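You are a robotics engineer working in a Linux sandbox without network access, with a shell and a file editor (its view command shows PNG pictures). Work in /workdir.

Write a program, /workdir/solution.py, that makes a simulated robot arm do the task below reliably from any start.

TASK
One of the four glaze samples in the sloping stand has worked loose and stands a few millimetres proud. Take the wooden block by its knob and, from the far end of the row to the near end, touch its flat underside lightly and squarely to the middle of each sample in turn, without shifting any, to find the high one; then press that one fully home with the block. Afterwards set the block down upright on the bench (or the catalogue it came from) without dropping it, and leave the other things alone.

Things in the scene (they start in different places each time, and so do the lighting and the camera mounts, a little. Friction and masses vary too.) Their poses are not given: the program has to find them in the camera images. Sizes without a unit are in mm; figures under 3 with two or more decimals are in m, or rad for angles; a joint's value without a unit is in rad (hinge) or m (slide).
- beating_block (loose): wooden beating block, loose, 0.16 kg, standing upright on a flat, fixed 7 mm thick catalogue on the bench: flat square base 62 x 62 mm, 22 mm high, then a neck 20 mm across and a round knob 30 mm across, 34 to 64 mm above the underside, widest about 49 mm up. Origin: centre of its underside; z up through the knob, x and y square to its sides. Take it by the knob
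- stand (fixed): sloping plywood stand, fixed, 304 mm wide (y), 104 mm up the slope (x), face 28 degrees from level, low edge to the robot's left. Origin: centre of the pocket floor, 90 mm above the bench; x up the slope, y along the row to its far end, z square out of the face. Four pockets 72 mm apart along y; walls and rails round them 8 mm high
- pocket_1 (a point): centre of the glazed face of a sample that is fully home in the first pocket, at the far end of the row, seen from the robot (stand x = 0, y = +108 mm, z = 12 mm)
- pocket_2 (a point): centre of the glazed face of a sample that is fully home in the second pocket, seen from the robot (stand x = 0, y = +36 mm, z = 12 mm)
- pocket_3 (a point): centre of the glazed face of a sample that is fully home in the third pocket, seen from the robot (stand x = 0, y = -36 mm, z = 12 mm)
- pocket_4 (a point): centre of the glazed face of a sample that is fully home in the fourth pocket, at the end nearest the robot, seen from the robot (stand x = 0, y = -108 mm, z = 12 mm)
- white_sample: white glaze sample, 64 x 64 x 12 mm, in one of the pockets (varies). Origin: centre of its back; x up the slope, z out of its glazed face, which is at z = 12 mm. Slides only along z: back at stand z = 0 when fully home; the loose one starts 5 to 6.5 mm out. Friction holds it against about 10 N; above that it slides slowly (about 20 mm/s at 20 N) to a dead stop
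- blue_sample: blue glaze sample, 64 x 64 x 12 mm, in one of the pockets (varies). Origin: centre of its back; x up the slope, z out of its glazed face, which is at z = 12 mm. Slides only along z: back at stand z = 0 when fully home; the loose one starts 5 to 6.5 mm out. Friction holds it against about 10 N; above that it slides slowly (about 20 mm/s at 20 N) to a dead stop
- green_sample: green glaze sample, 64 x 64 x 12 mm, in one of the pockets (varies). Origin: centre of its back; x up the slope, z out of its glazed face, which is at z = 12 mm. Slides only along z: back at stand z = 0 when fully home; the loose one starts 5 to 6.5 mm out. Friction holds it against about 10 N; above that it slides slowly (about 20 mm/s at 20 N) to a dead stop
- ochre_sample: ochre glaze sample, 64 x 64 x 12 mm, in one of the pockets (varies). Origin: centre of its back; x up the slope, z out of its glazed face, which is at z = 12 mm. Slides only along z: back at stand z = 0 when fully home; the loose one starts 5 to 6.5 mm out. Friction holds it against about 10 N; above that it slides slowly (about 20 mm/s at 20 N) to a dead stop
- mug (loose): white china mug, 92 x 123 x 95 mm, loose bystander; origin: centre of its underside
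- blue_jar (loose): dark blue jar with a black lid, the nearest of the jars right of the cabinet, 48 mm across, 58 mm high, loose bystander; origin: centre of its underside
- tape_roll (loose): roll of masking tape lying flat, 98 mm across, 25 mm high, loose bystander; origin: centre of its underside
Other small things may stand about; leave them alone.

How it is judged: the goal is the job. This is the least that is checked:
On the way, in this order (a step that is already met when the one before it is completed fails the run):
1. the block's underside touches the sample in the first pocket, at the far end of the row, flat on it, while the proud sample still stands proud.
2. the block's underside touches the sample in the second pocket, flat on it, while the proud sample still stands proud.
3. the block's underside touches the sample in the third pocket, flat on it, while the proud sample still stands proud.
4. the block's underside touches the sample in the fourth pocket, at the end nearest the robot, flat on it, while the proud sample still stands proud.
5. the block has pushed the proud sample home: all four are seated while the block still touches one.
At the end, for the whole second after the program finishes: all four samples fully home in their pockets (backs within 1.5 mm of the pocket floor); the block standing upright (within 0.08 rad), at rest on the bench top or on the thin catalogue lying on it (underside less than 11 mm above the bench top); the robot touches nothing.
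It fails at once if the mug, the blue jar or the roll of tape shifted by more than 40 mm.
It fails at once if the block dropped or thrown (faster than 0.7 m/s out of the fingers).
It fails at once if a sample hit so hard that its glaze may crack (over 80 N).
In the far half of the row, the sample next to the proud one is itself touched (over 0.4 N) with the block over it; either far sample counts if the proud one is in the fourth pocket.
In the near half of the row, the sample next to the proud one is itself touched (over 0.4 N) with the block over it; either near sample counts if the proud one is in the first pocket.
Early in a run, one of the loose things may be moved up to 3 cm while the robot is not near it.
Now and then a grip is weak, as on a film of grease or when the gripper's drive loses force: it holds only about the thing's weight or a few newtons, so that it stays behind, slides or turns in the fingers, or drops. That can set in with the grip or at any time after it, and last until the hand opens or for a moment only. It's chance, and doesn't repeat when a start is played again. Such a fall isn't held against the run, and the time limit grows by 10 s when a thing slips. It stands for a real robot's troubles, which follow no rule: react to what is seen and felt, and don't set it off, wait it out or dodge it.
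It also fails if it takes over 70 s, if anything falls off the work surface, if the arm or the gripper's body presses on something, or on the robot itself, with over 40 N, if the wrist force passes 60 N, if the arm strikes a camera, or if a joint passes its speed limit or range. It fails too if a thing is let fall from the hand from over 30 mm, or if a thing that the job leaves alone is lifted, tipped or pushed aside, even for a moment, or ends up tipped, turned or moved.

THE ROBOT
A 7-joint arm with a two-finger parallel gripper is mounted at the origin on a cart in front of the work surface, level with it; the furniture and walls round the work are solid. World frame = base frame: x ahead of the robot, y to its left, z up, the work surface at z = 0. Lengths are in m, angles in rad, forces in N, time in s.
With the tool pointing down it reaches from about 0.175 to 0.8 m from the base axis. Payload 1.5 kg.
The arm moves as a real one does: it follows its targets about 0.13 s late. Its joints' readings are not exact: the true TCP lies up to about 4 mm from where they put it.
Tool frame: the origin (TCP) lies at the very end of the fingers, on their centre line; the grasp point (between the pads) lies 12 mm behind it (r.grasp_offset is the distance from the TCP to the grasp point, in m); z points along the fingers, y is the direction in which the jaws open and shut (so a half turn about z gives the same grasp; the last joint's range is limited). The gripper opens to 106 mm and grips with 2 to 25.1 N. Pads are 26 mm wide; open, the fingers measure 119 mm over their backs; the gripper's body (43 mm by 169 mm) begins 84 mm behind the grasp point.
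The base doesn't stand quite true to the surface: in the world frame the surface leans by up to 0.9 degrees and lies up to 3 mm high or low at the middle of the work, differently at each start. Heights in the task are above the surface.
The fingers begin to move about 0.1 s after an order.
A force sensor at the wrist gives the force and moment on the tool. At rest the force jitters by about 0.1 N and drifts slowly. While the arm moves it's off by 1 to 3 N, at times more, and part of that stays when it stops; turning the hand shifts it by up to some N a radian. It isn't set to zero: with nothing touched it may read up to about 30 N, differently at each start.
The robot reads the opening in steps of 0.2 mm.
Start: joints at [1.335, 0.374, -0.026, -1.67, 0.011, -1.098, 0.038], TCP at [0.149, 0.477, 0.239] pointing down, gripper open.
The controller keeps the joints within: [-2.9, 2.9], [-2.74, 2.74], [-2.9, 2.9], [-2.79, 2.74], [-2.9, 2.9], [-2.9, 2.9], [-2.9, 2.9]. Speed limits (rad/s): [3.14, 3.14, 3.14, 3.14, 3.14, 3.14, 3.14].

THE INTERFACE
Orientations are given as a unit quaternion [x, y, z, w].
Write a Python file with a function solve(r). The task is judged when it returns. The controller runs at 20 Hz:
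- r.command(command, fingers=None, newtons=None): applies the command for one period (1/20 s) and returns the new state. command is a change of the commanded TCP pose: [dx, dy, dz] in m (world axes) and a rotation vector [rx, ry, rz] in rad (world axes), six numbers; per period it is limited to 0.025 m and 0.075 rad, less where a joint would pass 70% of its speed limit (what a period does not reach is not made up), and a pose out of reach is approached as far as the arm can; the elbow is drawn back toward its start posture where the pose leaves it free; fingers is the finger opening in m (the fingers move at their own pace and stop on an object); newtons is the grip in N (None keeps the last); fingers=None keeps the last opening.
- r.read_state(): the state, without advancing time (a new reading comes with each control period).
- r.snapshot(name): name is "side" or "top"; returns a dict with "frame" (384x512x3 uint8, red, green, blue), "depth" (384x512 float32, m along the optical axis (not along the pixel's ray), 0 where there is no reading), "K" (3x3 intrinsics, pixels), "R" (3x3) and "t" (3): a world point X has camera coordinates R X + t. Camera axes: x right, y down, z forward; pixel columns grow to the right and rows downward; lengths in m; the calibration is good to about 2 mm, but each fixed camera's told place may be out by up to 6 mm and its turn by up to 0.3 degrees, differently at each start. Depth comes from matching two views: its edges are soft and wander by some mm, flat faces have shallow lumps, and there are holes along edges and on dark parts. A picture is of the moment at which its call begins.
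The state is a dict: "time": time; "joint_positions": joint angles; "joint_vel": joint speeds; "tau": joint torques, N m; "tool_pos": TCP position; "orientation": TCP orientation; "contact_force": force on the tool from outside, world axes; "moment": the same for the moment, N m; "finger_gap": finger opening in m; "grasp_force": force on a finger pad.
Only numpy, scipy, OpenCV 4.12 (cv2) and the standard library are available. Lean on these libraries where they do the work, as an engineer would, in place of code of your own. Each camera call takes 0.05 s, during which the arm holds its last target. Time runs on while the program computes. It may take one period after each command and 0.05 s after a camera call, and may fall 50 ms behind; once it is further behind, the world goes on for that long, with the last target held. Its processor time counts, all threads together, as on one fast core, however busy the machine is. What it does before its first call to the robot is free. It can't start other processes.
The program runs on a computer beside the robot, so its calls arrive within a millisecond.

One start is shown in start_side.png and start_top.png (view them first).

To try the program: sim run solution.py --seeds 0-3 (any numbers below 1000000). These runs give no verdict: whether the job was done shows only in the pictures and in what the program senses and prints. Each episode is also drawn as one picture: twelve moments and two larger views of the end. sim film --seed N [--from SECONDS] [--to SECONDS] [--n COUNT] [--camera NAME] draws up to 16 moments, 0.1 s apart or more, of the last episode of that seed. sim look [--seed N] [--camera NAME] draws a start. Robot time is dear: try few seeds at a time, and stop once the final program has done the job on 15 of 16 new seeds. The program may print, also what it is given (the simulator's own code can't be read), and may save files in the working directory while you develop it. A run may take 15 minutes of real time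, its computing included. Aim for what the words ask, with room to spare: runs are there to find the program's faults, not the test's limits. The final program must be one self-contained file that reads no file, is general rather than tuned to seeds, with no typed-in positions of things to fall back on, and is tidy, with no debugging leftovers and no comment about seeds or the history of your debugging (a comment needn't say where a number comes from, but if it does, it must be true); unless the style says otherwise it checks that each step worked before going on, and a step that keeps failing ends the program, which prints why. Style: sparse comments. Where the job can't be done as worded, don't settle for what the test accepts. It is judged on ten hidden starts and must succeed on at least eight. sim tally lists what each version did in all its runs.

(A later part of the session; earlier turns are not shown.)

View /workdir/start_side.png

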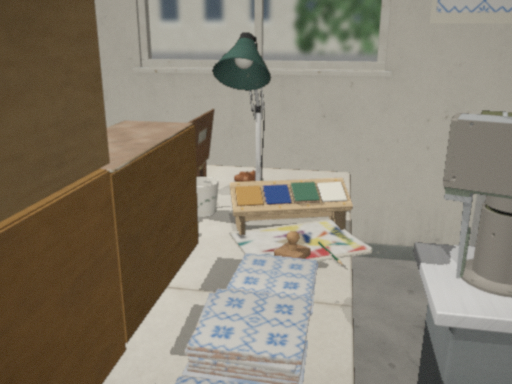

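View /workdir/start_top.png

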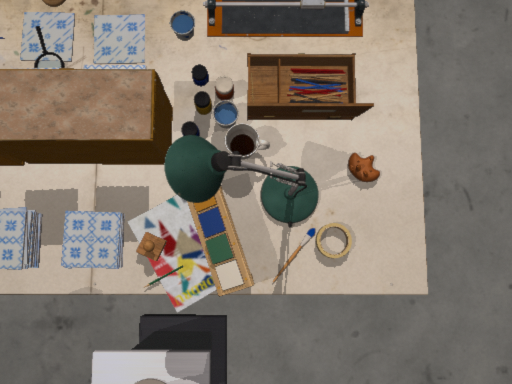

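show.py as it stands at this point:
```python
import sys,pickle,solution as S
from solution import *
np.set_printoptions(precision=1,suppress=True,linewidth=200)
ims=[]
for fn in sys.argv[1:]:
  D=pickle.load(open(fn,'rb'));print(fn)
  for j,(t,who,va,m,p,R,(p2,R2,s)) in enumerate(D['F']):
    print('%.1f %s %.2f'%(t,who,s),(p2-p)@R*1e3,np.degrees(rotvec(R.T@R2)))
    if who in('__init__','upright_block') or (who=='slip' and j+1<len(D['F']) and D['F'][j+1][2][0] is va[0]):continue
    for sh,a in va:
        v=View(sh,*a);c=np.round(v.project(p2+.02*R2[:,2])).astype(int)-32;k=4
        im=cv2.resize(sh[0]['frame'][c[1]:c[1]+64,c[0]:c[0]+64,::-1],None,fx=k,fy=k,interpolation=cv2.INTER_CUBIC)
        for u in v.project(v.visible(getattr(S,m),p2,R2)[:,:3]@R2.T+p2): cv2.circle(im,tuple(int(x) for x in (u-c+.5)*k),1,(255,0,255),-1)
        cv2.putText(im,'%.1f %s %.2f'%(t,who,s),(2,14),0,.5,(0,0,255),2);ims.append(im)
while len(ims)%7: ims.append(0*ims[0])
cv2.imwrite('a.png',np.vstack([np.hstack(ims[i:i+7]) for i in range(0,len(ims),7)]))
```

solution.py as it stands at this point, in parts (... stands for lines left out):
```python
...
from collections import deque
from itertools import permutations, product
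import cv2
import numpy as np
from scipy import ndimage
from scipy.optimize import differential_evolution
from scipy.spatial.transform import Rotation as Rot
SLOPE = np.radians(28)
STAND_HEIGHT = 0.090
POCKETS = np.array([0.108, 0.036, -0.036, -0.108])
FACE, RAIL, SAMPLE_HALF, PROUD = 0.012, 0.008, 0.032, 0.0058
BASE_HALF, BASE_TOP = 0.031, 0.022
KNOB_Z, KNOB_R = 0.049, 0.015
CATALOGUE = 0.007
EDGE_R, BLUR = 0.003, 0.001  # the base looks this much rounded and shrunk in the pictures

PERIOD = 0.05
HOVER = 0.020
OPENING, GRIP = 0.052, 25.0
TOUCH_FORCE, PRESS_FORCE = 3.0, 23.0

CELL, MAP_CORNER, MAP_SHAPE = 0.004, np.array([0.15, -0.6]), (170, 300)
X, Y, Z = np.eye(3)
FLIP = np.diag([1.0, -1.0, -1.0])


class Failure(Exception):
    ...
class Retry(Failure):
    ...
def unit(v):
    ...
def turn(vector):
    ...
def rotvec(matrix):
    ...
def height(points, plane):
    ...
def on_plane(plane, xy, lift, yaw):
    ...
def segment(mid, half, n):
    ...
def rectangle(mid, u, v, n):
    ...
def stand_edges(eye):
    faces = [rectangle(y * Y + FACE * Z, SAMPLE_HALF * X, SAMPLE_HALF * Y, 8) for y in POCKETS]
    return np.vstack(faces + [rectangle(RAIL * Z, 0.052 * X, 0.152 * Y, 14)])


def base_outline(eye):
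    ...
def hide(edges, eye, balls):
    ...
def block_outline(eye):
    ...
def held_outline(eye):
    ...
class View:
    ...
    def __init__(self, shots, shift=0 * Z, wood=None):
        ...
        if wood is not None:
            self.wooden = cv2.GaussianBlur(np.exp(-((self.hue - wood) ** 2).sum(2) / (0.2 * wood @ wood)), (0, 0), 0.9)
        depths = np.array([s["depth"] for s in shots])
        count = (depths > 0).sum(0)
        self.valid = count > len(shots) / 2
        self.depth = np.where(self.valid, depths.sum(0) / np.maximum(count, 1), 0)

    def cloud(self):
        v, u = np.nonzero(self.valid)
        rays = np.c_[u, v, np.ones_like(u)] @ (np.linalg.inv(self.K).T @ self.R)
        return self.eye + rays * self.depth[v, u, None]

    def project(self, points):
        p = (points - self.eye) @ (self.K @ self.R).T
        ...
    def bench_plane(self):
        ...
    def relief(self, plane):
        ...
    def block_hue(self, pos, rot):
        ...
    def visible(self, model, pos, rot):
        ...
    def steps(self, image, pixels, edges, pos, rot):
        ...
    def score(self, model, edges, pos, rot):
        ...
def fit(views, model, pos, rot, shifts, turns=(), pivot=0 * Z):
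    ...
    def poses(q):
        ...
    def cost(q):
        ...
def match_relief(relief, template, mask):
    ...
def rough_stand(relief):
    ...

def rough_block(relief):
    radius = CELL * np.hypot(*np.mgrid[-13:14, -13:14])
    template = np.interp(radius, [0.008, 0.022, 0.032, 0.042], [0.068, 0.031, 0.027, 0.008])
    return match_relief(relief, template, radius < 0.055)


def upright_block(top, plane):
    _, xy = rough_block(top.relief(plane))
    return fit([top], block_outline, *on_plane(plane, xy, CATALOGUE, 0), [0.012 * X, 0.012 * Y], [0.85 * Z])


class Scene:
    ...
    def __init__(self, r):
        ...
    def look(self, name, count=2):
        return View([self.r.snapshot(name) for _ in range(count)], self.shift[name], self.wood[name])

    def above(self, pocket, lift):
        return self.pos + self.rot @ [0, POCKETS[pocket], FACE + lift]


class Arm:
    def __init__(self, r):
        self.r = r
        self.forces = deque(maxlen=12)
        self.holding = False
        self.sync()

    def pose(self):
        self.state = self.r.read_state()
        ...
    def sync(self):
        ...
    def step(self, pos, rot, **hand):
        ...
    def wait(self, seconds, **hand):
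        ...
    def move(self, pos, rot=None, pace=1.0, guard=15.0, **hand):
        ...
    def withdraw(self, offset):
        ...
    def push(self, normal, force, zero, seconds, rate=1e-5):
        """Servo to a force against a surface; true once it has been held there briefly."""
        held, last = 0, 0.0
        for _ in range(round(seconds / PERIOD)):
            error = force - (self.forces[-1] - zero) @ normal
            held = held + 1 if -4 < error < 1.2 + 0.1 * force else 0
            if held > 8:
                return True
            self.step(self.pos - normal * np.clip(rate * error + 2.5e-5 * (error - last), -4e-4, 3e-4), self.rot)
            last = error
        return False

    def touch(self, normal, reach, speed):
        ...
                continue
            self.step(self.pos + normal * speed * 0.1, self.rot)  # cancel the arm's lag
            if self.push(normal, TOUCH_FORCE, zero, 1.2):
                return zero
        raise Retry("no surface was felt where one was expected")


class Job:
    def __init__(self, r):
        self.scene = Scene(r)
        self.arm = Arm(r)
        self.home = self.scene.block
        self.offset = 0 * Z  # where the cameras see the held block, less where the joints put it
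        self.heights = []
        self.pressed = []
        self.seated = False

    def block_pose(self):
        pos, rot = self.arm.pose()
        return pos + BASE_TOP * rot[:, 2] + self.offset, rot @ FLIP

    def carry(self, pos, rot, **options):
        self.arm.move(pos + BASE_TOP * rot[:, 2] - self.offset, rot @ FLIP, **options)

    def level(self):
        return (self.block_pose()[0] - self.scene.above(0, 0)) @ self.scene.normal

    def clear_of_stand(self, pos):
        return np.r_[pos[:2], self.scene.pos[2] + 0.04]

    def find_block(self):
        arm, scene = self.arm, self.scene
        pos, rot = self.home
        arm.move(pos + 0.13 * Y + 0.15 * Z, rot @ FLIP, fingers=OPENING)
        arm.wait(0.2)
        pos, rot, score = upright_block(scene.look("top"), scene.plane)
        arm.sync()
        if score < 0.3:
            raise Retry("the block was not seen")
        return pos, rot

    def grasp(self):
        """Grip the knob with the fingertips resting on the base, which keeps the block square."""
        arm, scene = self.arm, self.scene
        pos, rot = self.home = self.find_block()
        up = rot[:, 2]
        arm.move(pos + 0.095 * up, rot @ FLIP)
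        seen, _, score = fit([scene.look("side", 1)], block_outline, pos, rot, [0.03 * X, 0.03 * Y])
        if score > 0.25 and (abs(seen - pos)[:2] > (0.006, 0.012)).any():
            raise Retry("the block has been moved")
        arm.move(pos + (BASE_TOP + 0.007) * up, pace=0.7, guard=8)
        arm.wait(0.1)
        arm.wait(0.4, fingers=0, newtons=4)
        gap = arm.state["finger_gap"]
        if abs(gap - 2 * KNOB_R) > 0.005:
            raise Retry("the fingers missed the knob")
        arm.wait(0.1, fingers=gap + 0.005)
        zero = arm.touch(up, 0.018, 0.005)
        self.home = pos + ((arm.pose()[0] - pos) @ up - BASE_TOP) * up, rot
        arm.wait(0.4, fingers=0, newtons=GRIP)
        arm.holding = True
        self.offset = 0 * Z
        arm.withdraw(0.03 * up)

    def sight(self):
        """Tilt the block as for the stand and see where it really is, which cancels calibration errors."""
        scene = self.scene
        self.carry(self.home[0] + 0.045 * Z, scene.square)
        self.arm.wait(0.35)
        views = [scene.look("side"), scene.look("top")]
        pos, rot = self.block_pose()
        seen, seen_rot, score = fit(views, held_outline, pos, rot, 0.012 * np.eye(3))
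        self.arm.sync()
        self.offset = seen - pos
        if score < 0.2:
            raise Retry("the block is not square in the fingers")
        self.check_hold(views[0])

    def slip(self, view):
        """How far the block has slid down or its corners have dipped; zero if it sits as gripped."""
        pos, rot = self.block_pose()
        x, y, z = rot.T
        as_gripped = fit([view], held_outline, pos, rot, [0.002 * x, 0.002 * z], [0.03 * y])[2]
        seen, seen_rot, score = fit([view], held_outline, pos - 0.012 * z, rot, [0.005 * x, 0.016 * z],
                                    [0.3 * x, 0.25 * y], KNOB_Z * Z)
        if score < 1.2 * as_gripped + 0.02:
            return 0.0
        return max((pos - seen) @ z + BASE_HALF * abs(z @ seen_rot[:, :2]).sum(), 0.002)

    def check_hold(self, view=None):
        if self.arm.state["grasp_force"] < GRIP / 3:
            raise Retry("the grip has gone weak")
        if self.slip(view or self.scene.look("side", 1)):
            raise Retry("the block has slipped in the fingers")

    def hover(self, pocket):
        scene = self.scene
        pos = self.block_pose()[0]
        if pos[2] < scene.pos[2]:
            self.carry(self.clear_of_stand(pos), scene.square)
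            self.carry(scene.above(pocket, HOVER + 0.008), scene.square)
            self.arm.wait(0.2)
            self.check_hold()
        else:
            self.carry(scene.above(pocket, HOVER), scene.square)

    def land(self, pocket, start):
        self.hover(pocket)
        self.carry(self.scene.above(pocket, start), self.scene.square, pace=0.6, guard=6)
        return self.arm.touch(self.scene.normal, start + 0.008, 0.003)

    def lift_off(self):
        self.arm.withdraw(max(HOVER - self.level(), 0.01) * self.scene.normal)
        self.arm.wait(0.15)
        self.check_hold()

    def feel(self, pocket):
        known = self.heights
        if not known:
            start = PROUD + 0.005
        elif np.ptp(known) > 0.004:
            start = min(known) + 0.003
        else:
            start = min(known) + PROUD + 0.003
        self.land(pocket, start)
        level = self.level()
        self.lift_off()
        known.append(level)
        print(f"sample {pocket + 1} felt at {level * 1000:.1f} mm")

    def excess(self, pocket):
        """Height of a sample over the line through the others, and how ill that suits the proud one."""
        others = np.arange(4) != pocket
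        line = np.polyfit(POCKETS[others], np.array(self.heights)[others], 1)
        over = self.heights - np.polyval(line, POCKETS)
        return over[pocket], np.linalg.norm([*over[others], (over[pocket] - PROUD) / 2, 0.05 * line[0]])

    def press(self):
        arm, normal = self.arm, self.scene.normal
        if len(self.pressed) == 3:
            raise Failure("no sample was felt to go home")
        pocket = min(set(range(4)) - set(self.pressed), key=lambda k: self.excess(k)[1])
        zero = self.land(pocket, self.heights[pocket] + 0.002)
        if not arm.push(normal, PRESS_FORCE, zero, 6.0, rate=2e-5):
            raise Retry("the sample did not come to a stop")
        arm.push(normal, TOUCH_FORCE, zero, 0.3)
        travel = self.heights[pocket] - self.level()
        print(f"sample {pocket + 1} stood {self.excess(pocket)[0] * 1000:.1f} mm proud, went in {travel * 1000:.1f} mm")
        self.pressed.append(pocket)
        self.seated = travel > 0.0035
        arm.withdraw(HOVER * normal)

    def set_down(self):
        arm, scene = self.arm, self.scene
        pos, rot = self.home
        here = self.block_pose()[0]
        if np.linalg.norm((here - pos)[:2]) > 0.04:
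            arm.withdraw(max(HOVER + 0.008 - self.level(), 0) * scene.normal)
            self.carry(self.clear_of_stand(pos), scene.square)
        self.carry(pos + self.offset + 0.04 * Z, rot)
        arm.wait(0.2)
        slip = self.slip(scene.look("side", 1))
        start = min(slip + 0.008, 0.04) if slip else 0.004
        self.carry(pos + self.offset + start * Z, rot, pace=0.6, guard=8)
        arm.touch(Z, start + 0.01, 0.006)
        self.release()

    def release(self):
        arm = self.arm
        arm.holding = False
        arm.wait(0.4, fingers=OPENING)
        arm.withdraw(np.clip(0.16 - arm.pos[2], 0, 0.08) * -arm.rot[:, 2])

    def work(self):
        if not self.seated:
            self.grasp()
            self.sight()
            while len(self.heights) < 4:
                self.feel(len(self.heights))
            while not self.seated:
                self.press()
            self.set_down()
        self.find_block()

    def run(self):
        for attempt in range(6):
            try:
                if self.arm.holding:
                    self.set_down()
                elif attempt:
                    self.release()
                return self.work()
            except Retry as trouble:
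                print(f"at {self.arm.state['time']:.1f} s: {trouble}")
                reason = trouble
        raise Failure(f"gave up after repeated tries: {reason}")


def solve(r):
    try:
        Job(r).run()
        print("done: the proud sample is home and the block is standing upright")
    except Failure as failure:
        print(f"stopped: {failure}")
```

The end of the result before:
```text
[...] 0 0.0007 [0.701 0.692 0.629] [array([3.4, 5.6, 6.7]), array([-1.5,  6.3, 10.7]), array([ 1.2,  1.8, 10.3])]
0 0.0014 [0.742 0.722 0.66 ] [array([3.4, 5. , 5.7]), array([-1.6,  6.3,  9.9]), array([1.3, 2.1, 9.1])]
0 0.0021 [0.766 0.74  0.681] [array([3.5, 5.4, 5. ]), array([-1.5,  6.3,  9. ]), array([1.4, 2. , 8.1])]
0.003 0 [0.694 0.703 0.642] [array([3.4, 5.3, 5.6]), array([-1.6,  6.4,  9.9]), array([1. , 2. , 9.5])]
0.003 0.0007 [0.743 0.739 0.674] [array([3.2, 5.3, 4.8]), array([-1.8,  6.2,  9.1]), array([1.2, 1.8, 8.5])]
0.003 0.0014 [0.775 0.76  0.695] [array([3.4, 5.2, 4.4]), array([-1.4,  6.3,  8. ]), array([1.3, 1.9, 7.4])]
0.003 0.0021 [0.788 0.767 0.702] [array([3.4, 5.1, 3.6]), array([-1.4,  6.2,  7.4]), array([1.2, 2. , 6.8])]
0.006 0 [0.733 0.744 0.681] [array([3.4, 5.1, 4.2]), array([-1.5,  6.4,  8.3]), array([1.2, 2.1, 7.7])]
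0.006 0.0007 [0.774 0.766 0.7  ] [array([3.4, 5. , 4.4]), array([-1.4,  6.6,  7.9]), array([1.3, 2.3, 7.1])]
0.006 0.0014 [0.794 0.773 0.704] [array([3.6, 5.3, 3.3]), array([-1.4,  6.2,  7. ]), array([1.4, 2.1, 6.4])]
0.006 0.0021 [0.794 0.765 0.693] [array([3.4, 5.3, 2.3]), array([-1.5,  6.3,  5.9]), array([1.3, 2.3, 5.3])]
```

```bash
cd /workdir; cat > ed.py <<'E'
s=open('solution.py').read()
def rep(a,b):
    global s
    assert s.count(a)==1,a
    s=s.replace(a,b)
def between(a,b,new):
    global s
    i=s.index(a);j=s.index(b,i);s=s[:i]+new+s[j:]
def save(): open('solution.py','w').write(s); open('dev.py','w').write(s+open('hook.py').read())
E
python3 - <<'E'
from ed import *
rep("0.003, 0.001  #","0.004, 0.002  #")
rep("y * Y + FACE * Z,","y * Y + (FACE - 0.001) * Z,")
between('class Job','def solve','''class Job:
    def __init__(self, r):
        self.scene = Scene(r)
        self.arm = Arm(r)
        self.home = self.scene.block
        self.offset, self.twist = 0 * Z, np.eye(3)  # the held block as seen, against where the joints put it
        self.heights = []
        self.doubted = False
        self.pressed = []
        self.seated = False

    def block_pose(self):
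        pos, rot = self.arm.pose()
        return pos + BASE_TOP * rot[:, 2], rot @ FLIP @ self.twist

    def carry(self, pos, rot, **options):
        self.arm.move(pos + BASE_TOP * rot[:, 2], rot @ self.twist.T @ FLIP, **options)

    def carry_over(self, pocket, lift, **options):
        scene = self.scene
        sideways = self.offset - (self.offset @ scene.normal) * scene.normal
        self.carry(scene.above(pocket, lift) - sideways, scene.square, **options)

    def level(self):
        return (self.block_pose()[0] - self.scene.above(0, 0)) @ self.scene.normal

    def at_stand_height(self, pos):
        return np.r_[pos[:2], self.scene.pos[2] + 0.02]

    def find_block(self):
        arm, scene = self.arm, self.scene
        pos, rot = self.home
        arm.move(pos + 0.12 * Y + 0.13 * Z, rot @ FLIP, fingers=OPENING)
        arm.wait(0.2)
        for _ in range(3):
            pos, rot, score = upright_block(scene.look("top"), scene.plane)
            if score > 0.55:
                arm.sync()
                return pos, rot
        raise Retry("the block was not seen standing upright")

    def grasp(self):
        """Grip the knob with the fingertips resting on the base, which keeps the block square."""
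        arm, scene = self.arm, self.scene
        pos, rot = self.home = self.find_block()
        up = rot[:, 2]
        arm.move(pos + 0.09 * up, rot @ FLIP)
        seen, _, score = fit([scene.look("side", 1)], block_outline, pos, rot, [0.03 * X, 0.03 * Y])
        if score > 0.4 and (abs(seen - pos)[:2] > (0.008, 0.012)).any():
            raise Retry("the block has been moved")
        arm.move(pos + (BASE_TOP + 0.008) * up, pace=0.7, guard=8)
        arm.wait(0.1)
        arm.wait(0.35, fingers=0, newtons=4)
        gap = arm.state["finger_gap"]
        if abs(gap - 2 * KNOB_R) > 0.005:
            raise Retry("the fingers missed the knob")
        arm.wait(0.1, fingers=gap + 0.007)
        arm.touch(up, 0.018, 0.006)
        self.home = arm.pose()[0] - BASE_TOP * up, rot
        arm.wait(0.3, fingers=0, newtons=GRIP)
        arm.holding = True
        self.offset, self.twist = pos - self.home[0], np.eye(3)
        arm.withdraw(0.025 * up)

    def sight(self):
        """Tilt the block as for the stand and see where it really is, which cancels calibration errors."""
        scene = self.scene
        self.carry(self.home[0] + 0.045 * Z, scene.square)
        self.arm.wait(0.35)
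        views = [scene.look("side"), scene.look("top")]
        pos, rot = self.block_pose()
        expected = pos + self.offset
        seen, seen_rot, score = fit(views, held_outline, expected, rot, 0.014 * rot.T, [0.25 * rot[:, 2]])
        self.arm.sync()
        if score < 0.5 or (seen - expected) @ scene.normal < -0.003:
            raise Retry("the block is not square in the fingers")
        self.offset, self.twist = seen - pos, rot.T @ seen_rot

    def slip(self):
        """How far the block has slid down or its corners have dipped; zero if it sits as gripped."""
        views = [self.scene.look("side", 1)]
        pos, rot = self.block_pose()
        pos = pos + self.offset
        x, y, z = rot.T
        search = views, held_outline, pos - 0.012 * z, rot, [0.006 * x, 0.02 * z]
        slid, _, square_score = fit(*search)
        seen, seen_rot, score = fit(*search, [0.5 * x, 0.4 * y, 0.4 * z], KNOB_Z * Z)
        if max(score, square_score) < 0.3:
            return KNOB_Z - BASE_TOP
        if score > 1.3 * square_score:
            return max((pos - seen) @ z, 0) + BASE_HALF * abs(z @ seen_rot[:, :2]).sum()
        slide = (pos - slid) @ z
        return slide if slide > 0.007 else 0.0

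    def check_hold(self):
        self.arm.wait(0.15)
        if self.arm.state["grasp_force"] < GRIP / 3:
            raise Retry("the grip has gone weak")
        if self.slip():
            raise Retry("the block has slipped in the fingers")

    def land(self, pocket, start):
        pos = self.block_pose()[0]
        if pos[2] < self.scene.pos[2]:
            self.carry(self.at_stand_height(pos), self.scene.square)
            self.carry_over(pocket, HOVER + 0.008)
            self.check_hold()
        else:
            self.carry_over(pocket, HOVER)
        self.carry_over(pocket, start, pace=0.6, guard=5)
        return self.arm.touch(self.scene.normal, start + 0.012, 0.0027)

    def feel(self):
        known = self.heights
        if not known:
            start = PROUD + 0.005
        elif np.ptp(known) > 0.004:
            start = min(known) + 0.003
        else:
            start = known[-1] + PROUD + 0.0025
        self.land(len(known), min(start, PROUD + 0.007))
        level = self.level()
        self.arm.withdraw(max(HOVER - level, 0.01) * self.scene.normal)
        self.check_hold()
        known.append(level)
        print(f"sample {len(known)} felt at {level * 1000:.1f} mm")
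        self.check_heights()

    def check_heights(self):
        """Two high readings, or one too high, betray a slip too small for the camera."""
        over = np.array(self.heights) - min(*self.heights, 0.002)
        high = over > 0.0038
        if (high.sum() > 1 or over.max() > 0.0105) and not self.doubted:
            self.doubted = True
            del self.heights[max(np.flatnonzero(~high), default=-1) + 1:]
            raise Retry("the heights do not agree, so the block may have slipped")

    def excess(self, pocket):
        """Height of a sample over the line through the others, and how ill that suits the proud one."""
        others = np.arange(4) != pocket
        line = np.polyfit(POCKETS[others], np.array(self.heights)[others], 1)
        over = self.heights - np.polyval(line, POCKETS)
        return over[pocket], np.linalg.norm([*over[others], (over[pocket] - PROUD) / 2, 0.05 * line[0]])

    def press(self):
        arm, normal = self.arm, self.scene.normal
        if len(self.pressed) == 2:
            self.set_down()
            raise Failure("no sample was felt to go home")
        pocket = min(set(range(4)) - set(self.pressed), key=lambda k: self.excess(k)[1])
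        zero = self.land(pocket, self.heights[pocket] + 0.002)
        before = max(self.heights[pocket], self.level())
        if not arm.push(normal, PRESS_FORCE, zero, 6.0, rate=2e-5):
            raise Retry("the sample did not come to a stop")
        travel = before - self.level()
        print(f"sample {pocket + 1} stood {self.excess(pocket)[0] * 1000:.1f} mm proud, went in {travel * 1000:.1f} mm")
        self.pressed.append(pocket)
        self.seated = travel > 0.004
        arm.withdraw((HOVER + 0.008) * normal)

    def set_down(self):
        arm, scene = self.arm, self.scene
        pos, rot = self.home
        if np.linalg.norm((self.block_pose()[0] - pos)[:2]) > 0.04:
            arm.withdraw(max(HOVER + 0.006 - self.level(), 0) * scene.normal)
            self.carry(self.at_stand_height(pos), scene.square)
        self.carry(pos + 0.04 * Z, rot)
        arm.wait(0.25)
        slip = self.slip()
        start = min(slip + 0.008, 0.04)
        self.carry(pos + start * Z, rot, pace=0.6, guard=8)
        arm.touch(Z, start + 0.01, 0.007)
        self.release()

    def release(self):
        arm = self.arm
        arm.holding = False
        arm.wait(0.35, fingers=OPENING)
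        arm.withdraw(np.clip(0.16 - arm.pos[2], 0, 0.07) * -arm.rot[:, 2])

    def work(self):
        if not self.seated:
            self.grasp()
            self.sight()
            while len(self.heights) < 4:
                self.feel()
            while not self.seated:
                self.press()
            self.set_down()
        self.find_block()

    def run(self):
        for attempt in range(6):
            try:
                if self.arm.holding:
                    self.set_down()
                elif attempt:
                    self.release()
                return self.work()
            except Retry as trouble:
                print(f"at {self.arm.state['time']:.1f} s: {trouble}")
                reason = trouble
        raise Failure(f"gave up after repeated tries: {reason}")


''')
save()
E
cat > sm.py <<'E'
import sys,pickle
from solution import *
np.set_printoptions(precision=1,suppress=True,linewidth=200)
for fn in sys.argv[1:]:
  D=pickle.load(open(fn,'rb'));F=D['F'];print(fn,'shift',[f for f in F if f[1]=='upright_block'][0][2][0][1][0]*1e3)
  for t,who,va,m,p,R,(p2,R2,s) in F:
    if who in('sight','grasp','upright_block'):print('  %.1f %s %.2f'%(t,who[:5],s),(p2-p)@R*1e3,'%.1f'%np.degrees(rotvec(R.T@R2))[2],end=';')
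  S=[f for f in F if f[1]=='slip'];print()
  print('   ',' '.join('(%.2f/%.2f x%.0f z%.0f)'%(a[6][2],b[6][2],*((a[6][0]-a[4])@a[5]*1e3-[0,0,12])[::2]) for a,b in zip(S[::2],S[1::2])))
E
mkdir -p old; mv d/r*.pkl old; sim run dev.py --seeds 3-8; python3 sm.py d/r*
```

```text
seed 3: ran (44.57 s, 0.37 s of it while the program computed)
  peaks (forces smoothed over 0.04 s; joint_speed as a share of its limit): {'wrist_N': 21.0, 'joint_speed': 0.47}
  printed:
       touch t=8.0 dur 2.8 peak 7.2 end 5.6 track [ 0.2 -0.6 -0. ]
       touch t=14.9 dur 2.6 peak 6.0 end 6.0 track [0.1 0.6 0.3]
    sample 1 felt at 5.9 mm
       touch t=22.0 dur 5.3 peak 5.3 end 5.3 track [-0.1  0.5 -0. ]
    sample 2 felt at 0.3 mm
       touch t=25.7 dur 1.8 peak 3.0 end 3.0 track [-0.2  0.6  0. ]
    sample 3 felt at 0.3 mm
       touch t=29.5 dur 1.8 peak 4.7 end 4.0 track [-0.1  0.6 -0.2]
    sample 4 felt at 0.3 mm
       touch t=33.4 dur 1.4 peak 4.4 end 4.4 track [-0.1  0.6  0.1]
    sample 1 stood 5.5 mm proud, went in 5.7 mm
       touch t=41.0 dur 1.7 peak 3.3 end 3.2 track [-0.1  0.5  0.1]
    done: the proud sample is home and the block is standing upright
    d/r73961159.pkl
seed 4: ran (46.59 s, 0.29 s of it while the program computed)
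  peaks (forces smoothed over 0.04 s; joint_speed as a share of its limit): {'wrist_N': 23.51, 'joint_speed': 0.51}
  printed:
    at 3.5 s: the block has been moved
       touch t=9.7 dur 1.4 peak 4.9 end 4.9 track [ 0.2  0.3 -0. ]
       touch t=17.8 dur 3.7 peak 5.3 end 5.3 track [-0.1  0.4 -0.1]
    sample 1 felt at 2.4 mm
       touch t=23.5 dur 3.8 peak 3.3 end 3.3 track [-0.2  0.4 -0. ]
    sample 2 felt at 2.1 mm
       touch t=29.1 dur 3.8 peak 3.5 end 3.5 track [-0.2  0.3 -0.1]
    sample 3 felt at 1.7 mm
       touch t=32.9 dur 1.9 peak 5.0 end 4.1 track [ 0.   0.2 -0.1]
    sample 4 felt at 6.5 mm
       touch t=35.5 dur 1.2 peak 3.5 end 2.9 track [-0.3  0.1 -0.2]
    sample 4 stood 5.1 mm proud, went in 5.4 mm
       touch t=43.1 dur 2.0 peak 7.4 end 4.0 track [-0.1  0.2 -0.3]
    done: the proud sample is home and the block is standing upright
    d/r74008759.pkl
seed 5: ran (43.05 s, 0.3 s of it while the program computed)
  peaks (forces smoothed over 0.04 s; joint_speed as a share of its limit): {'wrist_N': 24.01, 'joint_speed': 0.49}
  printed:
       touch t=7.8 dur 2.6 peak 7.5 end 5.3 track [ 0.3 -0.6 -0.1]
       touch t=17.9 dur 5.7 peak 4.2 end 4.2 track [-0.4  0.4 -0. ]
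    sample 1 felt at -2.7 mm
       touch t=21.2 dur 1.3 peak 3.2 end 3.2 track [-0.6  0.4 -0.1]
    sample 2 felt at 3.6 mm
       touch t=24.8 dur 1.4 peak 3.6 end 3.6 track [-0.5  0.4 -0.1]
    sample 3 felt at -2.0 mm
       touch t=28.1 dur 1.3 peak 4.1 end 3.8 track [-0.5  0.4 -0.2]
    sample 4 felt at -1.7 mm
       touch t=31.8 dur 1.4 peak 3.6 end 3.6 track [-0.5  0.4 -0. ]
    sample 2 stood 6.0 mm proud, went in 6.2 mm
       touch t=39.5 dur 1.7 peak 4.8 end 4.7 track [-0.5  0.2 -0.1]
    done: the proud sample is home and the block is standing upright
    d/r73983074.pkl
seed 6: ran (45.86 s, 0.36 s of it while the program computed)
  peaks (forces smoothed over 0.04 s; joint_speed as a share of its limit): {'wrist_N': 22.73, 'joint_speed': 0.27}
  printed:
       touch t=7.1 dur 1.9 peak 6.6 end 5.4 track [-0.3 -0.8 -0.3]
       touch t=16.9 dur 4.8 peak 3.6 end 3.5 track [0.5 0.3 0.3]
    sample 1 felt at -0.4 mm
       touch t=22.5 dur 3.7 peak 3.8 end 3.8 track [0.5 0.3 0.2]
    sample 2 felt at -0.3 mm
       touch t=28.1 dur 3.6 peak 4.2 end 4.0 track [0.5 0.2 0.1]
    sample 3 felt at -0.2 mm
       touch t=31.4 dur 1.4 peak 5.0 end 3.5 track [0.4 0.1 0.1]
    sample 4 felt at 5.9 mm
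       touch t=34.1 dur 1.4 peak 5.7 end 4.9 track [-0.1  0.3 -0.2]
    sample 4 stood 6.1 mm proud, went in 6.4 mm
       touch t=42.3 dur 1.8 peak 4.9 end 4.8 track [0.6 0.2 0.3]
    done: the proud sample is home and the block is standing upright
    d/r74002863.pkl
seed 7: ran (47.92 s, 0.27 s of it while the program computed)
  peaks (forces smoothed over 0.04 s; joint_speed as a share of its limit): {'wrist_N': 23.63, 'joint_speed': 0.55}
  printed:
       touch t=7.6 dur 2.5 peak 5.7 end 5.7 track [ 0.2 -0.6  0. ]
       touch t=18.4 dur 6.1 peak 4.9 end 4.9 track [-0.3  0.2 -0. ]
    sample 1 felt at -4.0 mm
       touch t=24.2 dur 3.8 peak 3.9 end 3.9 track [-0.4  0.2  0. ]
    sample 2 felt at -4.1 mm
       touch t=29.9 dur 3.7 peak 3.6 end 3.6 track [-0.6  0.2 -0.1]
    sample 3 felt at -4.3 mm
       touch t=33.8 dur 1.8 peak 3.6 end 3.6 track [-0.6  0.1 -0.2]
    sample 4 felt at 0.7 mm
       touch t=36.6 dur 1.3 peak 4.7 end 4.1 track [-0.5 -0.1 -0.2]
    sample 4 stood 5.1 mm proud, went in 5.3 mm
       touch t=44.4 dur 2.1 peak 8.4 end 3.3 track [-0.5  0.1 -0.5]
    done: the proud sample is home and the block is standing upright
    d/r74521187.pkl
seed 8: ran (49.31 s, 0.26 s of it while the program computed)
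  peaks (forces smoothed over 0.04 s; joint_speed as a share of its limit): {'wrist_N': 22.43, 'joint_speed': 0.34}
  printed:
       touch t=8.3 dur 3.2 peak 8.6 end 5.1 track [ 0.2 -0.5 -0.2]
       touch t=19.5 dur 6.2 peak 3.6 end 3.6 track [-0.2  0.1  0.1]
    sample 1 felt at -4.4 mm
       touch t=25.3 dur 3.8 peak 3.1 end 3.1 track [-0.3  0.1  0.1]
    sample 2 felt at -4.7 mm
       touch t=31.2 dur 3.8 peak 6.4 end 6.1 track [-0.1  0.2 -0.2]
    sample 3 felt at -5.0 mm
       touch t=35.0 dur 1.8 peak 5.5 end 4.3 track [-0.3 -0.  -0.1]
    sample 4 felt at 0.2 mm
       touch t=37.8 dur 1.3 peak 5.5 end 5.5 track [-0.6  0.  -0.3]
    sample 4 stood 5.4 mm proud, went in 5.6 mm
       touch t=45.8 dur 1.9 peak 7.2 end 6.7 track [-0.2 -0.  -0. ]
    done: the proud sample is home and the block is standing upright
    d/r74604049.pkl
seed 3 drawn, picture: /workdir/pics/film_16_3.png
seed 4 drawn, picture: /workdir/pics/film_16_4.png
seed 5 drawn, picture: /workdir/pics/film_16_5.png
seed 6 drawn, picture: /workdir/pics/film_16_6.png
seed 7 drawn, picture: /workdir/pics/film_16_7.png
seed 8 drawn, picture: /workdir/pics/film_16_8.png
6 run
d/r73961159.pkl shift [-0.2  1.2  2.3]
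  2.6 uprig 0.82 [ 0.7 -3.  -0. ] 15.1;  3.6 grasp 0.70 [-0.4 -4.   0. ] 0.0;  9.9 sight 0.76 [ 0.6 -4.2 -1.6] 2.4;  43.2 uprig 0.81 [ 3.1  0.  -0. ] 12.9;
    (0.61/0.61 x-2 z1) (0.53/0.55 x-1 z-1) (0.55/0.59 x-1 z-0) (0.72/0.73 x-1 z-0) (0.76/0.76 x-1 z-0) (0.73/0.75 x-2 z1)
d/r73983074.pkl shift [-0.3  2.9  2.4]
  2.6 uprig 0.83 [-1.5 -2.8  0. ] 20.2;  3.6 grasp 0.64 [-3.8 -8.8  0.1] 0.0;  9.8 sight 0.76 [-0.3 -0.1  2.7] 1.4;  41.8 uprig 0.83 [-2.1 -3.   0. ] 19.4;
    (0.51/0.52 x-3 z-3) (0.48/0.49 x-3 z-4) (0.67/0.71 x-1 z-3) (0.73/0.73 x-1 z-2) (0.71/0.71 x0 z-3) (0.72/0.73 x-2 z1)
d/r74002863.pkl shift [-2.   3.4  3.6]
  2.7 uprig 0.79 [-2.1 -1.3 -0. ] -19.1;  3.6 grasp 0.72 [ 5.4 -7.9  0.1] 0.0;  9.7 sight 0.76 [ 1.  -0.2  1.8] -1.7;  44.6 uprig 0.78 [-1.5  1.4 -0. ] -15.4;
    (0.67/0.69 x-2 z1) (0.70/0.70 x-0 z0) (0.70/0.71 x-0 z1) (0.67/0.68 x0 z-2) (0.77/0.77 x1 z-2) (0.71/0.72 x1 z2)
d/r74008759.pkl shift [ 3.5  0.6 -0.5]
  2.6 uprig 0.83 [ 0.6 -2.6 -0. ] 26.5;  3.5 grasp 0.66 [  8.7 -18.7   0. ] 0.0;  5.7 uprig 0.83 [-2.2 -2.6 -0. ] 25.7;  6.7 grasp 0.63 [-3.5 -4.1 -0. ] 0.0;  11.7 sight 0.69 [-0.1  0.8  1.4] 0.4;  45.3 uprig 0.83 [-1.7 -3.7 -0. ] 24.1;
    (0.56/0.59 x-2 z-3) (0.54/0.57 x-1 z-3) (0.68/0.68 x-1 z-1) (0.77/0.77 x-1 z-1) (0.74/0.75 x0 z-2) (0.68/0.69 x-3 z1)
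d/r74521187.pkl shift [-0.4  3.4 -0.7]
  2.5 uprig 0.81 [ 0.9  3.5 -0. ] 24.8;  3.5 grasp 0.65 [-2.9 -6.   0.1] 0.0;  9.6 sight 0.74 [ 0.  -1.1  2.9] -1.5;  46.6 uprig 0.81 [-0.3  1.2 -0. ] 26.0;
    (0.54/0.54 x-2 z-3) (0.50/0.53 x-2 z-3) (0.47/0.48 x-1 z-5) (0.70/0.70 x-1 z-2) (0.61/0.62 x-0 z-2) (0.66/0.67 x-1 z0)
d/r74604049.pkl shift [-2.   1.7  3.1]
  2.5 uprig 0.81 [-0.2 -1.7 -0. ] -4.6;  3.5 grasp 0.57 [ 3.3 -6.1 -0. ] 0.0;  10.6 sight 0.72 [-0.1 -1.3  0.9] -0.8;  48.0 uprig 0.81 [-0.  -0.2 -0. ] -4.3;
    (0.63/0.64 x-2 z-0) (0.65/0.66 x-1 z-0) (0.50/0.52 x0 z-1) (0.46/0.48 x0 z-1) (0.68/0.69 x2 z-1) (0.63/0.64 x2 z1)
```

```bash
cd /workdir; python3 - <<'E'
import pickle,glob
from solution import *
lv={'73961159':.3,'74008759':2.4,'73983074':-2.7,'74002863':-.4,'74521187':-4,'74604049':-4.4}
for k,v in lv.items():
    D=pickle.load(open('d/r%s.pkl'%k,'rb'));f=[f for f in D['F'] if f[1]=='sight'][0]
    l=[l for l in D['L'] if l['time']<f[0]][-1];n=f[5][:,2];p=l['tool_pos']-.022*n
    g=[l['grasp_force'] for l in D['L'] if f[0]<l['time']<38]
    print(v,'seen %.1f contact %.1f'%(-(f[6][0]-p)@n*1e3,-(f[4]-p)@n*1e3),min(g))
E
python3 - <<'E'
from ed import *
rep("TOUCH_FORCE, PRESS_FORCE = 3.0,","TOUCH_FORCE, PRESS_FORCE = 2.8,")
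rep("if held > 8:","if held > 6:")
rep("slide > 0.007","slide > 0.008")
rep('''    def cloud(self):
        v, u = np.nonzero(self.valid)''','''    def cloud(self, mask=True):
        v, u = np.nonzero(self.valid & mask)''')
rep('''

class Arm:''','''
    def fallen_block(self):
        """Pose and score of a block left standing, lying on its side or sitting on the stand."""
        views = self.look("top"), self.look("side")
        labels, _ = ndimage.label(views[0].wooden > 0.6)
        fits = [(None, None, 0.0)]
        for label in np.flatnonzero(np.bincount(labels.ravel()) > 80)[1:]:
            points = views[0].cloud(labels == label)
            if len(points) < 30 or np.linalg.norm(np.median(points, axis=0) - self.pos) > 0.3:
                continue
            spot = np.median(points, axis=0)
            if height(spot, self.plane) > 0.075:
                guesses = [(spot - ((spot - self.pos) @ self.normal - FACE) * self.normal, self.square, self.square)]
            else:
                pos, level = on_plane(self.plane, spot[:2], CATALOGUE, 0)
                sides = [level @ turn(yaw * Z) @ turn(np.pi / 2 * Y) for yaw in np.arange(4) * np.pi / 2]
                guesses = [(pos, level, level)] + [(pos + BASE_HALF * Z - 0.025 * s[:, 2], s, level) for s in sides]
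            for pos, rot, ground in guesses:
                shifts = ground.T * [[0.018], [0.018], [0.007]]
                fits.append(fit(views, block_outline, pos, rot, shifts, [0.85 * ground[:, 2]], 0.025 * Z))
        pos, rot, score = max(fits, key=lambda f: f[2])
        if score < 0.25:
            raise Retry("the block was not seen")
        free = fit(views, block_outline, pos, rot, 0.008 * np.eye(3), 0.5 * np.eye(3), 0.025 * Z)
        return free if free[2] > 1.2 * score else (pos, rot, score)


class Arm:''')
between('    def find_block','        arm.move(pos + (BASE_TOP + 0.008)','''    def find_block(self):
        arm, scene = self.arm, self.scene
        pos, rot = self.home
        arm.move(pos + 0.12 * Y + 0.13 * Z, rot @ FLIP, fingers=OPENING)
        arm.wait(0.2)
        for _ in range(2):
            pos, rot, score = upright_block(scene.look("top"), scene.plane)
            if score > 0.65:
                break
        else:
            arm.move(arm.pos + [-0.15, 0.08, 0.04])
            pos, rot, score = scene.fallen_block()
        if score < 0.4:
            raise Retry("the block was not seen clearly")
        arm.sync()
        return pos, rot

    def grasp(self, pos, rot):
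        """Grip the knob with the fingertips resting on the base, which keeps the block square."""
        arm, scene = self.arm, self.scene
        up = rot[:, 2]
        arm.move(pos + 0.085 * up, rot @ FLIP)
        seen, _, score = fit([scene.look("side", 1)], block_outline, pos, rot, [0.03 * X, 0.03 * Y])
        if score > 0.4 and (abs(seen - pos)[:2] > (0.008, 0.016)).any():
            raise Retry("the block has been moved")
''')
rep('''        self.home = arm.pose()[0] - BASE_TOP * up, rot
''','''        felt = arm.pose()[0] - BASE_TOP * up
        if not self.taken:
            self.home, self.taken = (felt, rot), True
''')
rep("pos - self.home[0], np.eye(3)","pos - felt, np.eye(3)")
rep("        self.doubted = False\n        self.pressed = []\n        self.seated = False\n","        self.pressed = []\n        self.taken = self.doubted = self.seated = False\n")
rep('''        self.carry(self.home[0] + 0.045 * Z, scene.square)
''','''        self.carry_home(0.045, scene.square)
''')
rep('''    def find_block''','''    def carry_home(self, lift, rot):
        pos, held = self.block_pose()
        if np.linalg.norm((pos - self.home[0])[:2]) > 0.04:
            if pos[2] > self.scene.pos[2]:
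                self.arm.withdraw(max(HOVER + 0.006 - self.level(), 0) * self.scene.normal)
                self.carry(self.at_stand_height(self.home[0]), held)
        self.carry(self.home[0] + lift * Z, rot)

    def find_block'''.replace(''' > 0.04:
            if pos[2] > self.scene.pos[2]:
                self.arm.withdraw(max(HOVER + 0.006 - self.level(), 0) * self.scene.normal)
                self''',''' > 0.04 and pos[2] > self.scene.pos[2]:
            self.arm.withdraw(max(HOVER + 0.006 - self.level(), 0) * self.scene.normal)
            self'''))
between('    def feel','        known.append','''    def lift_off(self):
        self.arm.withdraw(max(HOVER - self.level(), 0.012) * self.scene.normal)
        self.check_hold()

    def regrip(self):
        """Rest a slipping block on the sample under it and take a new hold there."""
        arm, normal = self.arm, self.scene.normal
        arm.withdraw(0.002 * normal)
        if self.slip() < self.level() - 0.005:
            arm.touch(normal, self.level() + 0.01, 0.005)
        arm.wait(0.3, fingers=2 * KNOB_R + 0.008)
        arm.withdraw(0.002 * normal)
        arm.move(arm.pos - max(self.level() - PROUD - 0.004, 0) * normal, pace=0.6, guard=5)
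        arm.touch(normal, 0.02, 0.004)
        arm.wait(0.3, fingers=0, newtons=GRIP)
        self.lift_off()

    def feel(self):
        known = self.heights
        if not known:
            start = PROUD + 0.005
        elif np.ptp(known) > 0.004:
            start = min(known) + 0.0025
        else:
            start = min(known[-1], 0.003) + PROUD + 0.0025
        self.land(len(known), start)
        level = self.level()
        self.lift_off()
''')
between('        arm.withdraw((HOVER + 0.008) * normal)','        arm.wait(0.25)','''        self.lift_off()

    def set_down(self):
        arm = self.arm
        pos, rot = self.home
        self.carry_home(0.04, rot)
''')
between('    def work','    def run','''    def at_the_stand(self):
        regrips = 0
        while not self.seated:
            try:
                if len(self.heights) < 4:
                    self.feel()
                else:
                    self.press()
            except Retry as trouble:
                x, y, _ = (self.block_pose()[0] + self.offset - self.scene.pos) @ self.scene.rot
                if not self.arm.holding or regrips == 2 or np.hypot(x, y - POCKETS).min() > 0.006:
                    raise
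                print(f"{trouble}; taking a new hold")
                regrips += 1
                self.regrip()

    def work(self):
        for _ in range(3):
            pos, rot = self.find_block()
            if self.seated and rot[2, 2] > np.cos(0.05):
                return
            if rot[2, 2] < np.cos(SLOPE + 0.3):
                raise Failure("the block has fallen on its side")
            self.grasp(pos, rot)
            if not self.seated:
                self.sight()
                self.at_the_stand()
            self.set_down()
        raise Failure("the block would not stand upright")

''')
save()
E
cat > inj.py <<'E'

import os as _os
_st2=Arm.step; _I={'t':None,'n':0}
def _step2(self,pos,rot,**h):
    t=self.state['time']; st=[];f=_sys._getframe(1)
    while f: st.append(f.f_code.co_name); f=f.f_back
    if _I['t'] is None and self.holding and t>T0 and WHERE in st:
        _I['n']+=1
        if _I['n']>DELAY: _I['t']=t; _I['n']=0; print('INJECT',t)
    if _I['t'] is not None and _I['n']<=N:
        h=dict(fingers=.034 if _I['n']<N else 0); _I['n']+=1
    _st2(self,pos,rot,**h)
Arm.step=_step2
E
```

```text
0.3 seen -0.0 contact -1.7 25.076242404370532
2.4 seen 1.5 contact 2.9 25.012369127653074
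-2.7 seen -3.7 contact -1.0 25.03914843146049
-0.4 seen -1.7 contact 0.1 25.05543057819068
-4 seen -6.4 contact -3.5 25.207076202386816
-4.4 seen -5.6 contact -4.7 24.99996534017101
```

```bash
cd /workdir; mv d/r* old; python3 - <<'E'
from ed import *
rep("scene.above(pocket, lift) - sideways","scene.above(pocket, lift + self.datum) - sideways")
rep("self.scene.above(0, 0))","self.scene.above(0, self.datum))")
rep("        self.heights = []\n","        self.datum = 0.0\n        self.heights = []\n")
rep("rot.T @ seen_rot\n","rot.T @ seen_rot\n        if not self.heights:\n            self.datum = -self.offset @ scene.normal\n")
rep("scene.normal < -0.003","scene.normal < -0.005")
rep("min(*self.heights, 0.002)","min(*self.heights, 0.0025)")
save()
E
i=0; for c in "15,'land',6,2" "8,'land',24,10" "20,'set_down',14,10" "8,'land',38,10"; do i=$((i+1)); (cat dev.py; echo "T0,WHERE,DELAY,N=$c"; cat inj.py) > inj$i.py; sim run inj$i.py --seeds $((8+i)); done
```

```text
seed 9: ran (50.1 s, 0.3 s of it while the program computed)
  peaks (forces smoothed over 0.04 s; joint_speed as a share of its limit): {'wrist_N': 22.6, 'joint_speed': 0.33}
  printed:
       touch t=6.3 dur 1.2 peak 6.7 end 6.3 track [ 0.1 -0.7  0.1]
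       touch t=13.7 dur 2.7 peak 3.3 end 3.3 track [-0.2  0.2  0. ]
    sample 1 felt at 4.9 mm
    INJECT 15.35
       touch t=16.6 dur 1.2 peak 1.8 end 1.5 track [-0.3  0.1 -0.1]
    the block has slipped in the fingers; taking a new hold
       touch t=20.9 dur 3.3 peak 5.0 end 5.0 track [-0.1  0.  -0.1]
       touch t=24.1 dur 2.2 peak 3.8 end 3.8 track [-0.3  0.1 -0.1]
       touch t=28.7 dur 3.0 peak 3.0 end 3.0 track [-0.6 -0.1 -0.1]
    sample 2 felt at 4.5 mm
       touch t=33.6 dur 3.1 peak 4.3 end 4.3 track [-0.3  0.  -0. ]
    sample 3 felt at 4.2 mm
       touch t=36.2 dur 0.8 peak 2.6 end 1.8 track [-0.3  0.  -0.1]
    sample 4 felt at 10.4 mm
       touch t=38.7 dur 1.2 peak 5.2 end 4.9 track [-0.7 -0.1 -0.3]
    sample 4 stood 6.6 mm proud, went in 6.7 mm
       touch t=46.6 dur 1.6 peak 3.8 end 3.8 track [-0.  -0.1  0.2]
    done: the proud sample is home and the block is standing upright
    d/r76372068.pkl
seed 9 drawn, picture: /workdir/pics/film_17_9.png
1 run
seed 10: stopped at 80.00 s: out of time (80.0 s, 0.29 s of it while the program computed)
  peaks (forces smoothed over 0.04 s; joint_speed as a share of its limit): {'wrist_N': 23.86, 'joint_speed': 0.43}
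  printed:
       touch t=6.9 dur 1.8 peak 6.7 end 6.1 track [-0.3 -0.7 -0.2]
    INJECT 10.1917
    the grip has gone weak; taking a new hold
       touch t=14.4 dur 2.2 peak 3.1 end 3.1 track [-0.2  0.1 -0.1]
       touch t=19.2 dur 3.1 peak 2.2 end 2.2 track [-0.1  0.   0.1]
    the block has slipped in the fingers; taking a new hold
       touch t=24.3 dur 4.1 peak 3.1 end 3.1 track [-0.1 -0.1  0.1]
       touch t=26.3 dur 0.9 peak 3.4 end 3.4 track [0.1 0.3 0.1]
       touch t=31.0 dur 3.0 peak 3.2 end 3.2 track [-0.1 -0.1  0.1]
    sample 1 felt at 3.9 mm
       touch t=34.4 dur 1.6 peak 2.1 end 1.6 track [-0.3 -0.1 -0.1]
    at 34.9 s: the block has slipped in the fingers
       touch t=39.2 dur 1.1 peak 2.4 end 2.4 track [-0.2 -0.3 -0.2]
       touch t=45.8 dur 1.9 peak 6.2 end 6.1 track [0.3 0.6 0.3]
    the hand met something on its way; taking a new hold
       touch t=53.6 dur 2.4 peak 2.2 end 2.2 track [-0.1  0.3 -0. ]
       touch t=56.4 dur 1.8 peak 5.2 end 4.7 track [-0.4  0.2 -0.2]
       touch t=60.4 dur 2.4 peak 2.8 end 2.8 track [-0.6  0.  -0.2]
    sample 2 felt at 6.1 mm
       touch t=66.5 dur 4.3 peak 2.8 end 2.8 track [-0.2  0.2 -0. ]
    sample 3 felt at 1.0 mm
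       touch t=69.7 dur 1.2 peak 4.3 end 3.7 track [-0.2  0.1 -0.1]
    sample 4 felt at 1.4 mm
       touch t=73.1 dur 1.2 peak 2.8 end 2.8 track [-0.2  0.1  0. ]
    sample 2 stood 3.4 mm proud, went in 5.9 mm
    d/r77587116.pkl
seed 10 drawn, picture: /workdir/pics/film_18_10.png
1 run
seed 11: ran (38.05 s, 0.3 s of it while the program computed)
  peaks (forces smoothed over 0.04 s; joint_speed as a share of its limit): {'wrist_N': 20.49, 'joint_speed': 0.52}
  printed:
       touch t=7.5 dur 2.5 peak 7.5 end 5.3 track [-0.3 -0.8 -0.5]
       touch t=14.1 dur 2.0 peak 3.0 end 3.0 track [-0.5  0.4  0. ]
    sample 1 felt at 6.9 mm
       touch t=20.1 dur 4.2 peak 5.5 end 5.5 track [-0.4  0.3 -0.1]
    sample 2 felt at 1.5 mm
       touch t=23.4 dur 1.2 peak 2.4 end 2.4 track [-0.6  0.3 -0.1]
    sample 3 felt at 1.8 mm
       touch t=26.5 dur 1.1 peak 4.9 end 3.9 track [-0.6  0.3 -0.2]
    sample 4 felt at 2.2 mm
       touch t=30.2 dur 1.3 peak 4.0 end 4.0 track [-0.5  0.4  0. ]
    sample 1 stood 5.8 mm proud, went in 5.9 mm
    INJECT 34.0
    at 34.8 s: the block fell out of the fingers
    done: the proud sample is home and the block is standing upright
    d/r78123353.pkl
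seed 11 drawn, picture: /workdir/pics/film_19_11.png
1 run
seed 12: ran (47.44 s, 0.29 s of it while the program computed)
  peaks (forces smoothed over 0.04 s; joint_speed as a share of its limit): {'wrist_N': 21.02, 'joint_speed': 0.58}
  printed:
    at 3.4 s: the block has been moved
       touch t=9.3 dur 1.1 peak 1.7 end 1.6 track [ 0.6 -0.1  0.4]
    INJECT 13.1917
       touch t=18.3 dur 4.2 peak 3.7 end 3.7 track [-0.4  1.1  1.4]
    sample 1 felt at 5.5 mm
       touch t=22.8 dur 2.7 peak 3.7 end 3.7 track [-0.6  0.2 -0.1]
    sample 2 felt at 5.4 mm
       touch t=27.3 dur 2.7 peak 2.6 end 2.6 track [-0.6  0.2 -0.1]
    sample 3 felt at 5.2 mm
       touch t=31.9 dur 2.8 peak 5.9 end 5.7 track [-0.6  0.  -0.3]
    sample 4 felt at 5.0 mm
       touch t=35.3 dur 1.2 peak 3.9 end 3.9 track [-0.6  0.2 -0. ]
    sample 2 stood 0.1 mm proud, went in 0.3 mm
       touch t=39.4 dur 1.2 peak 4.2 end 4.0 track [-0.6  0.1 -0.2]
    sample 3 stood 0.0 mm proud, went in 0.3 mm
       touch t=45.1 dur 1.0 peak 5.7 end 5.7 track [-0.5  0.2 -0.3]
    stopped: no sample was felt to go home
    d/r78687985.pkl
seed 12 drawn, picture: /workdir/pics/film_20_12.png
1 run
```

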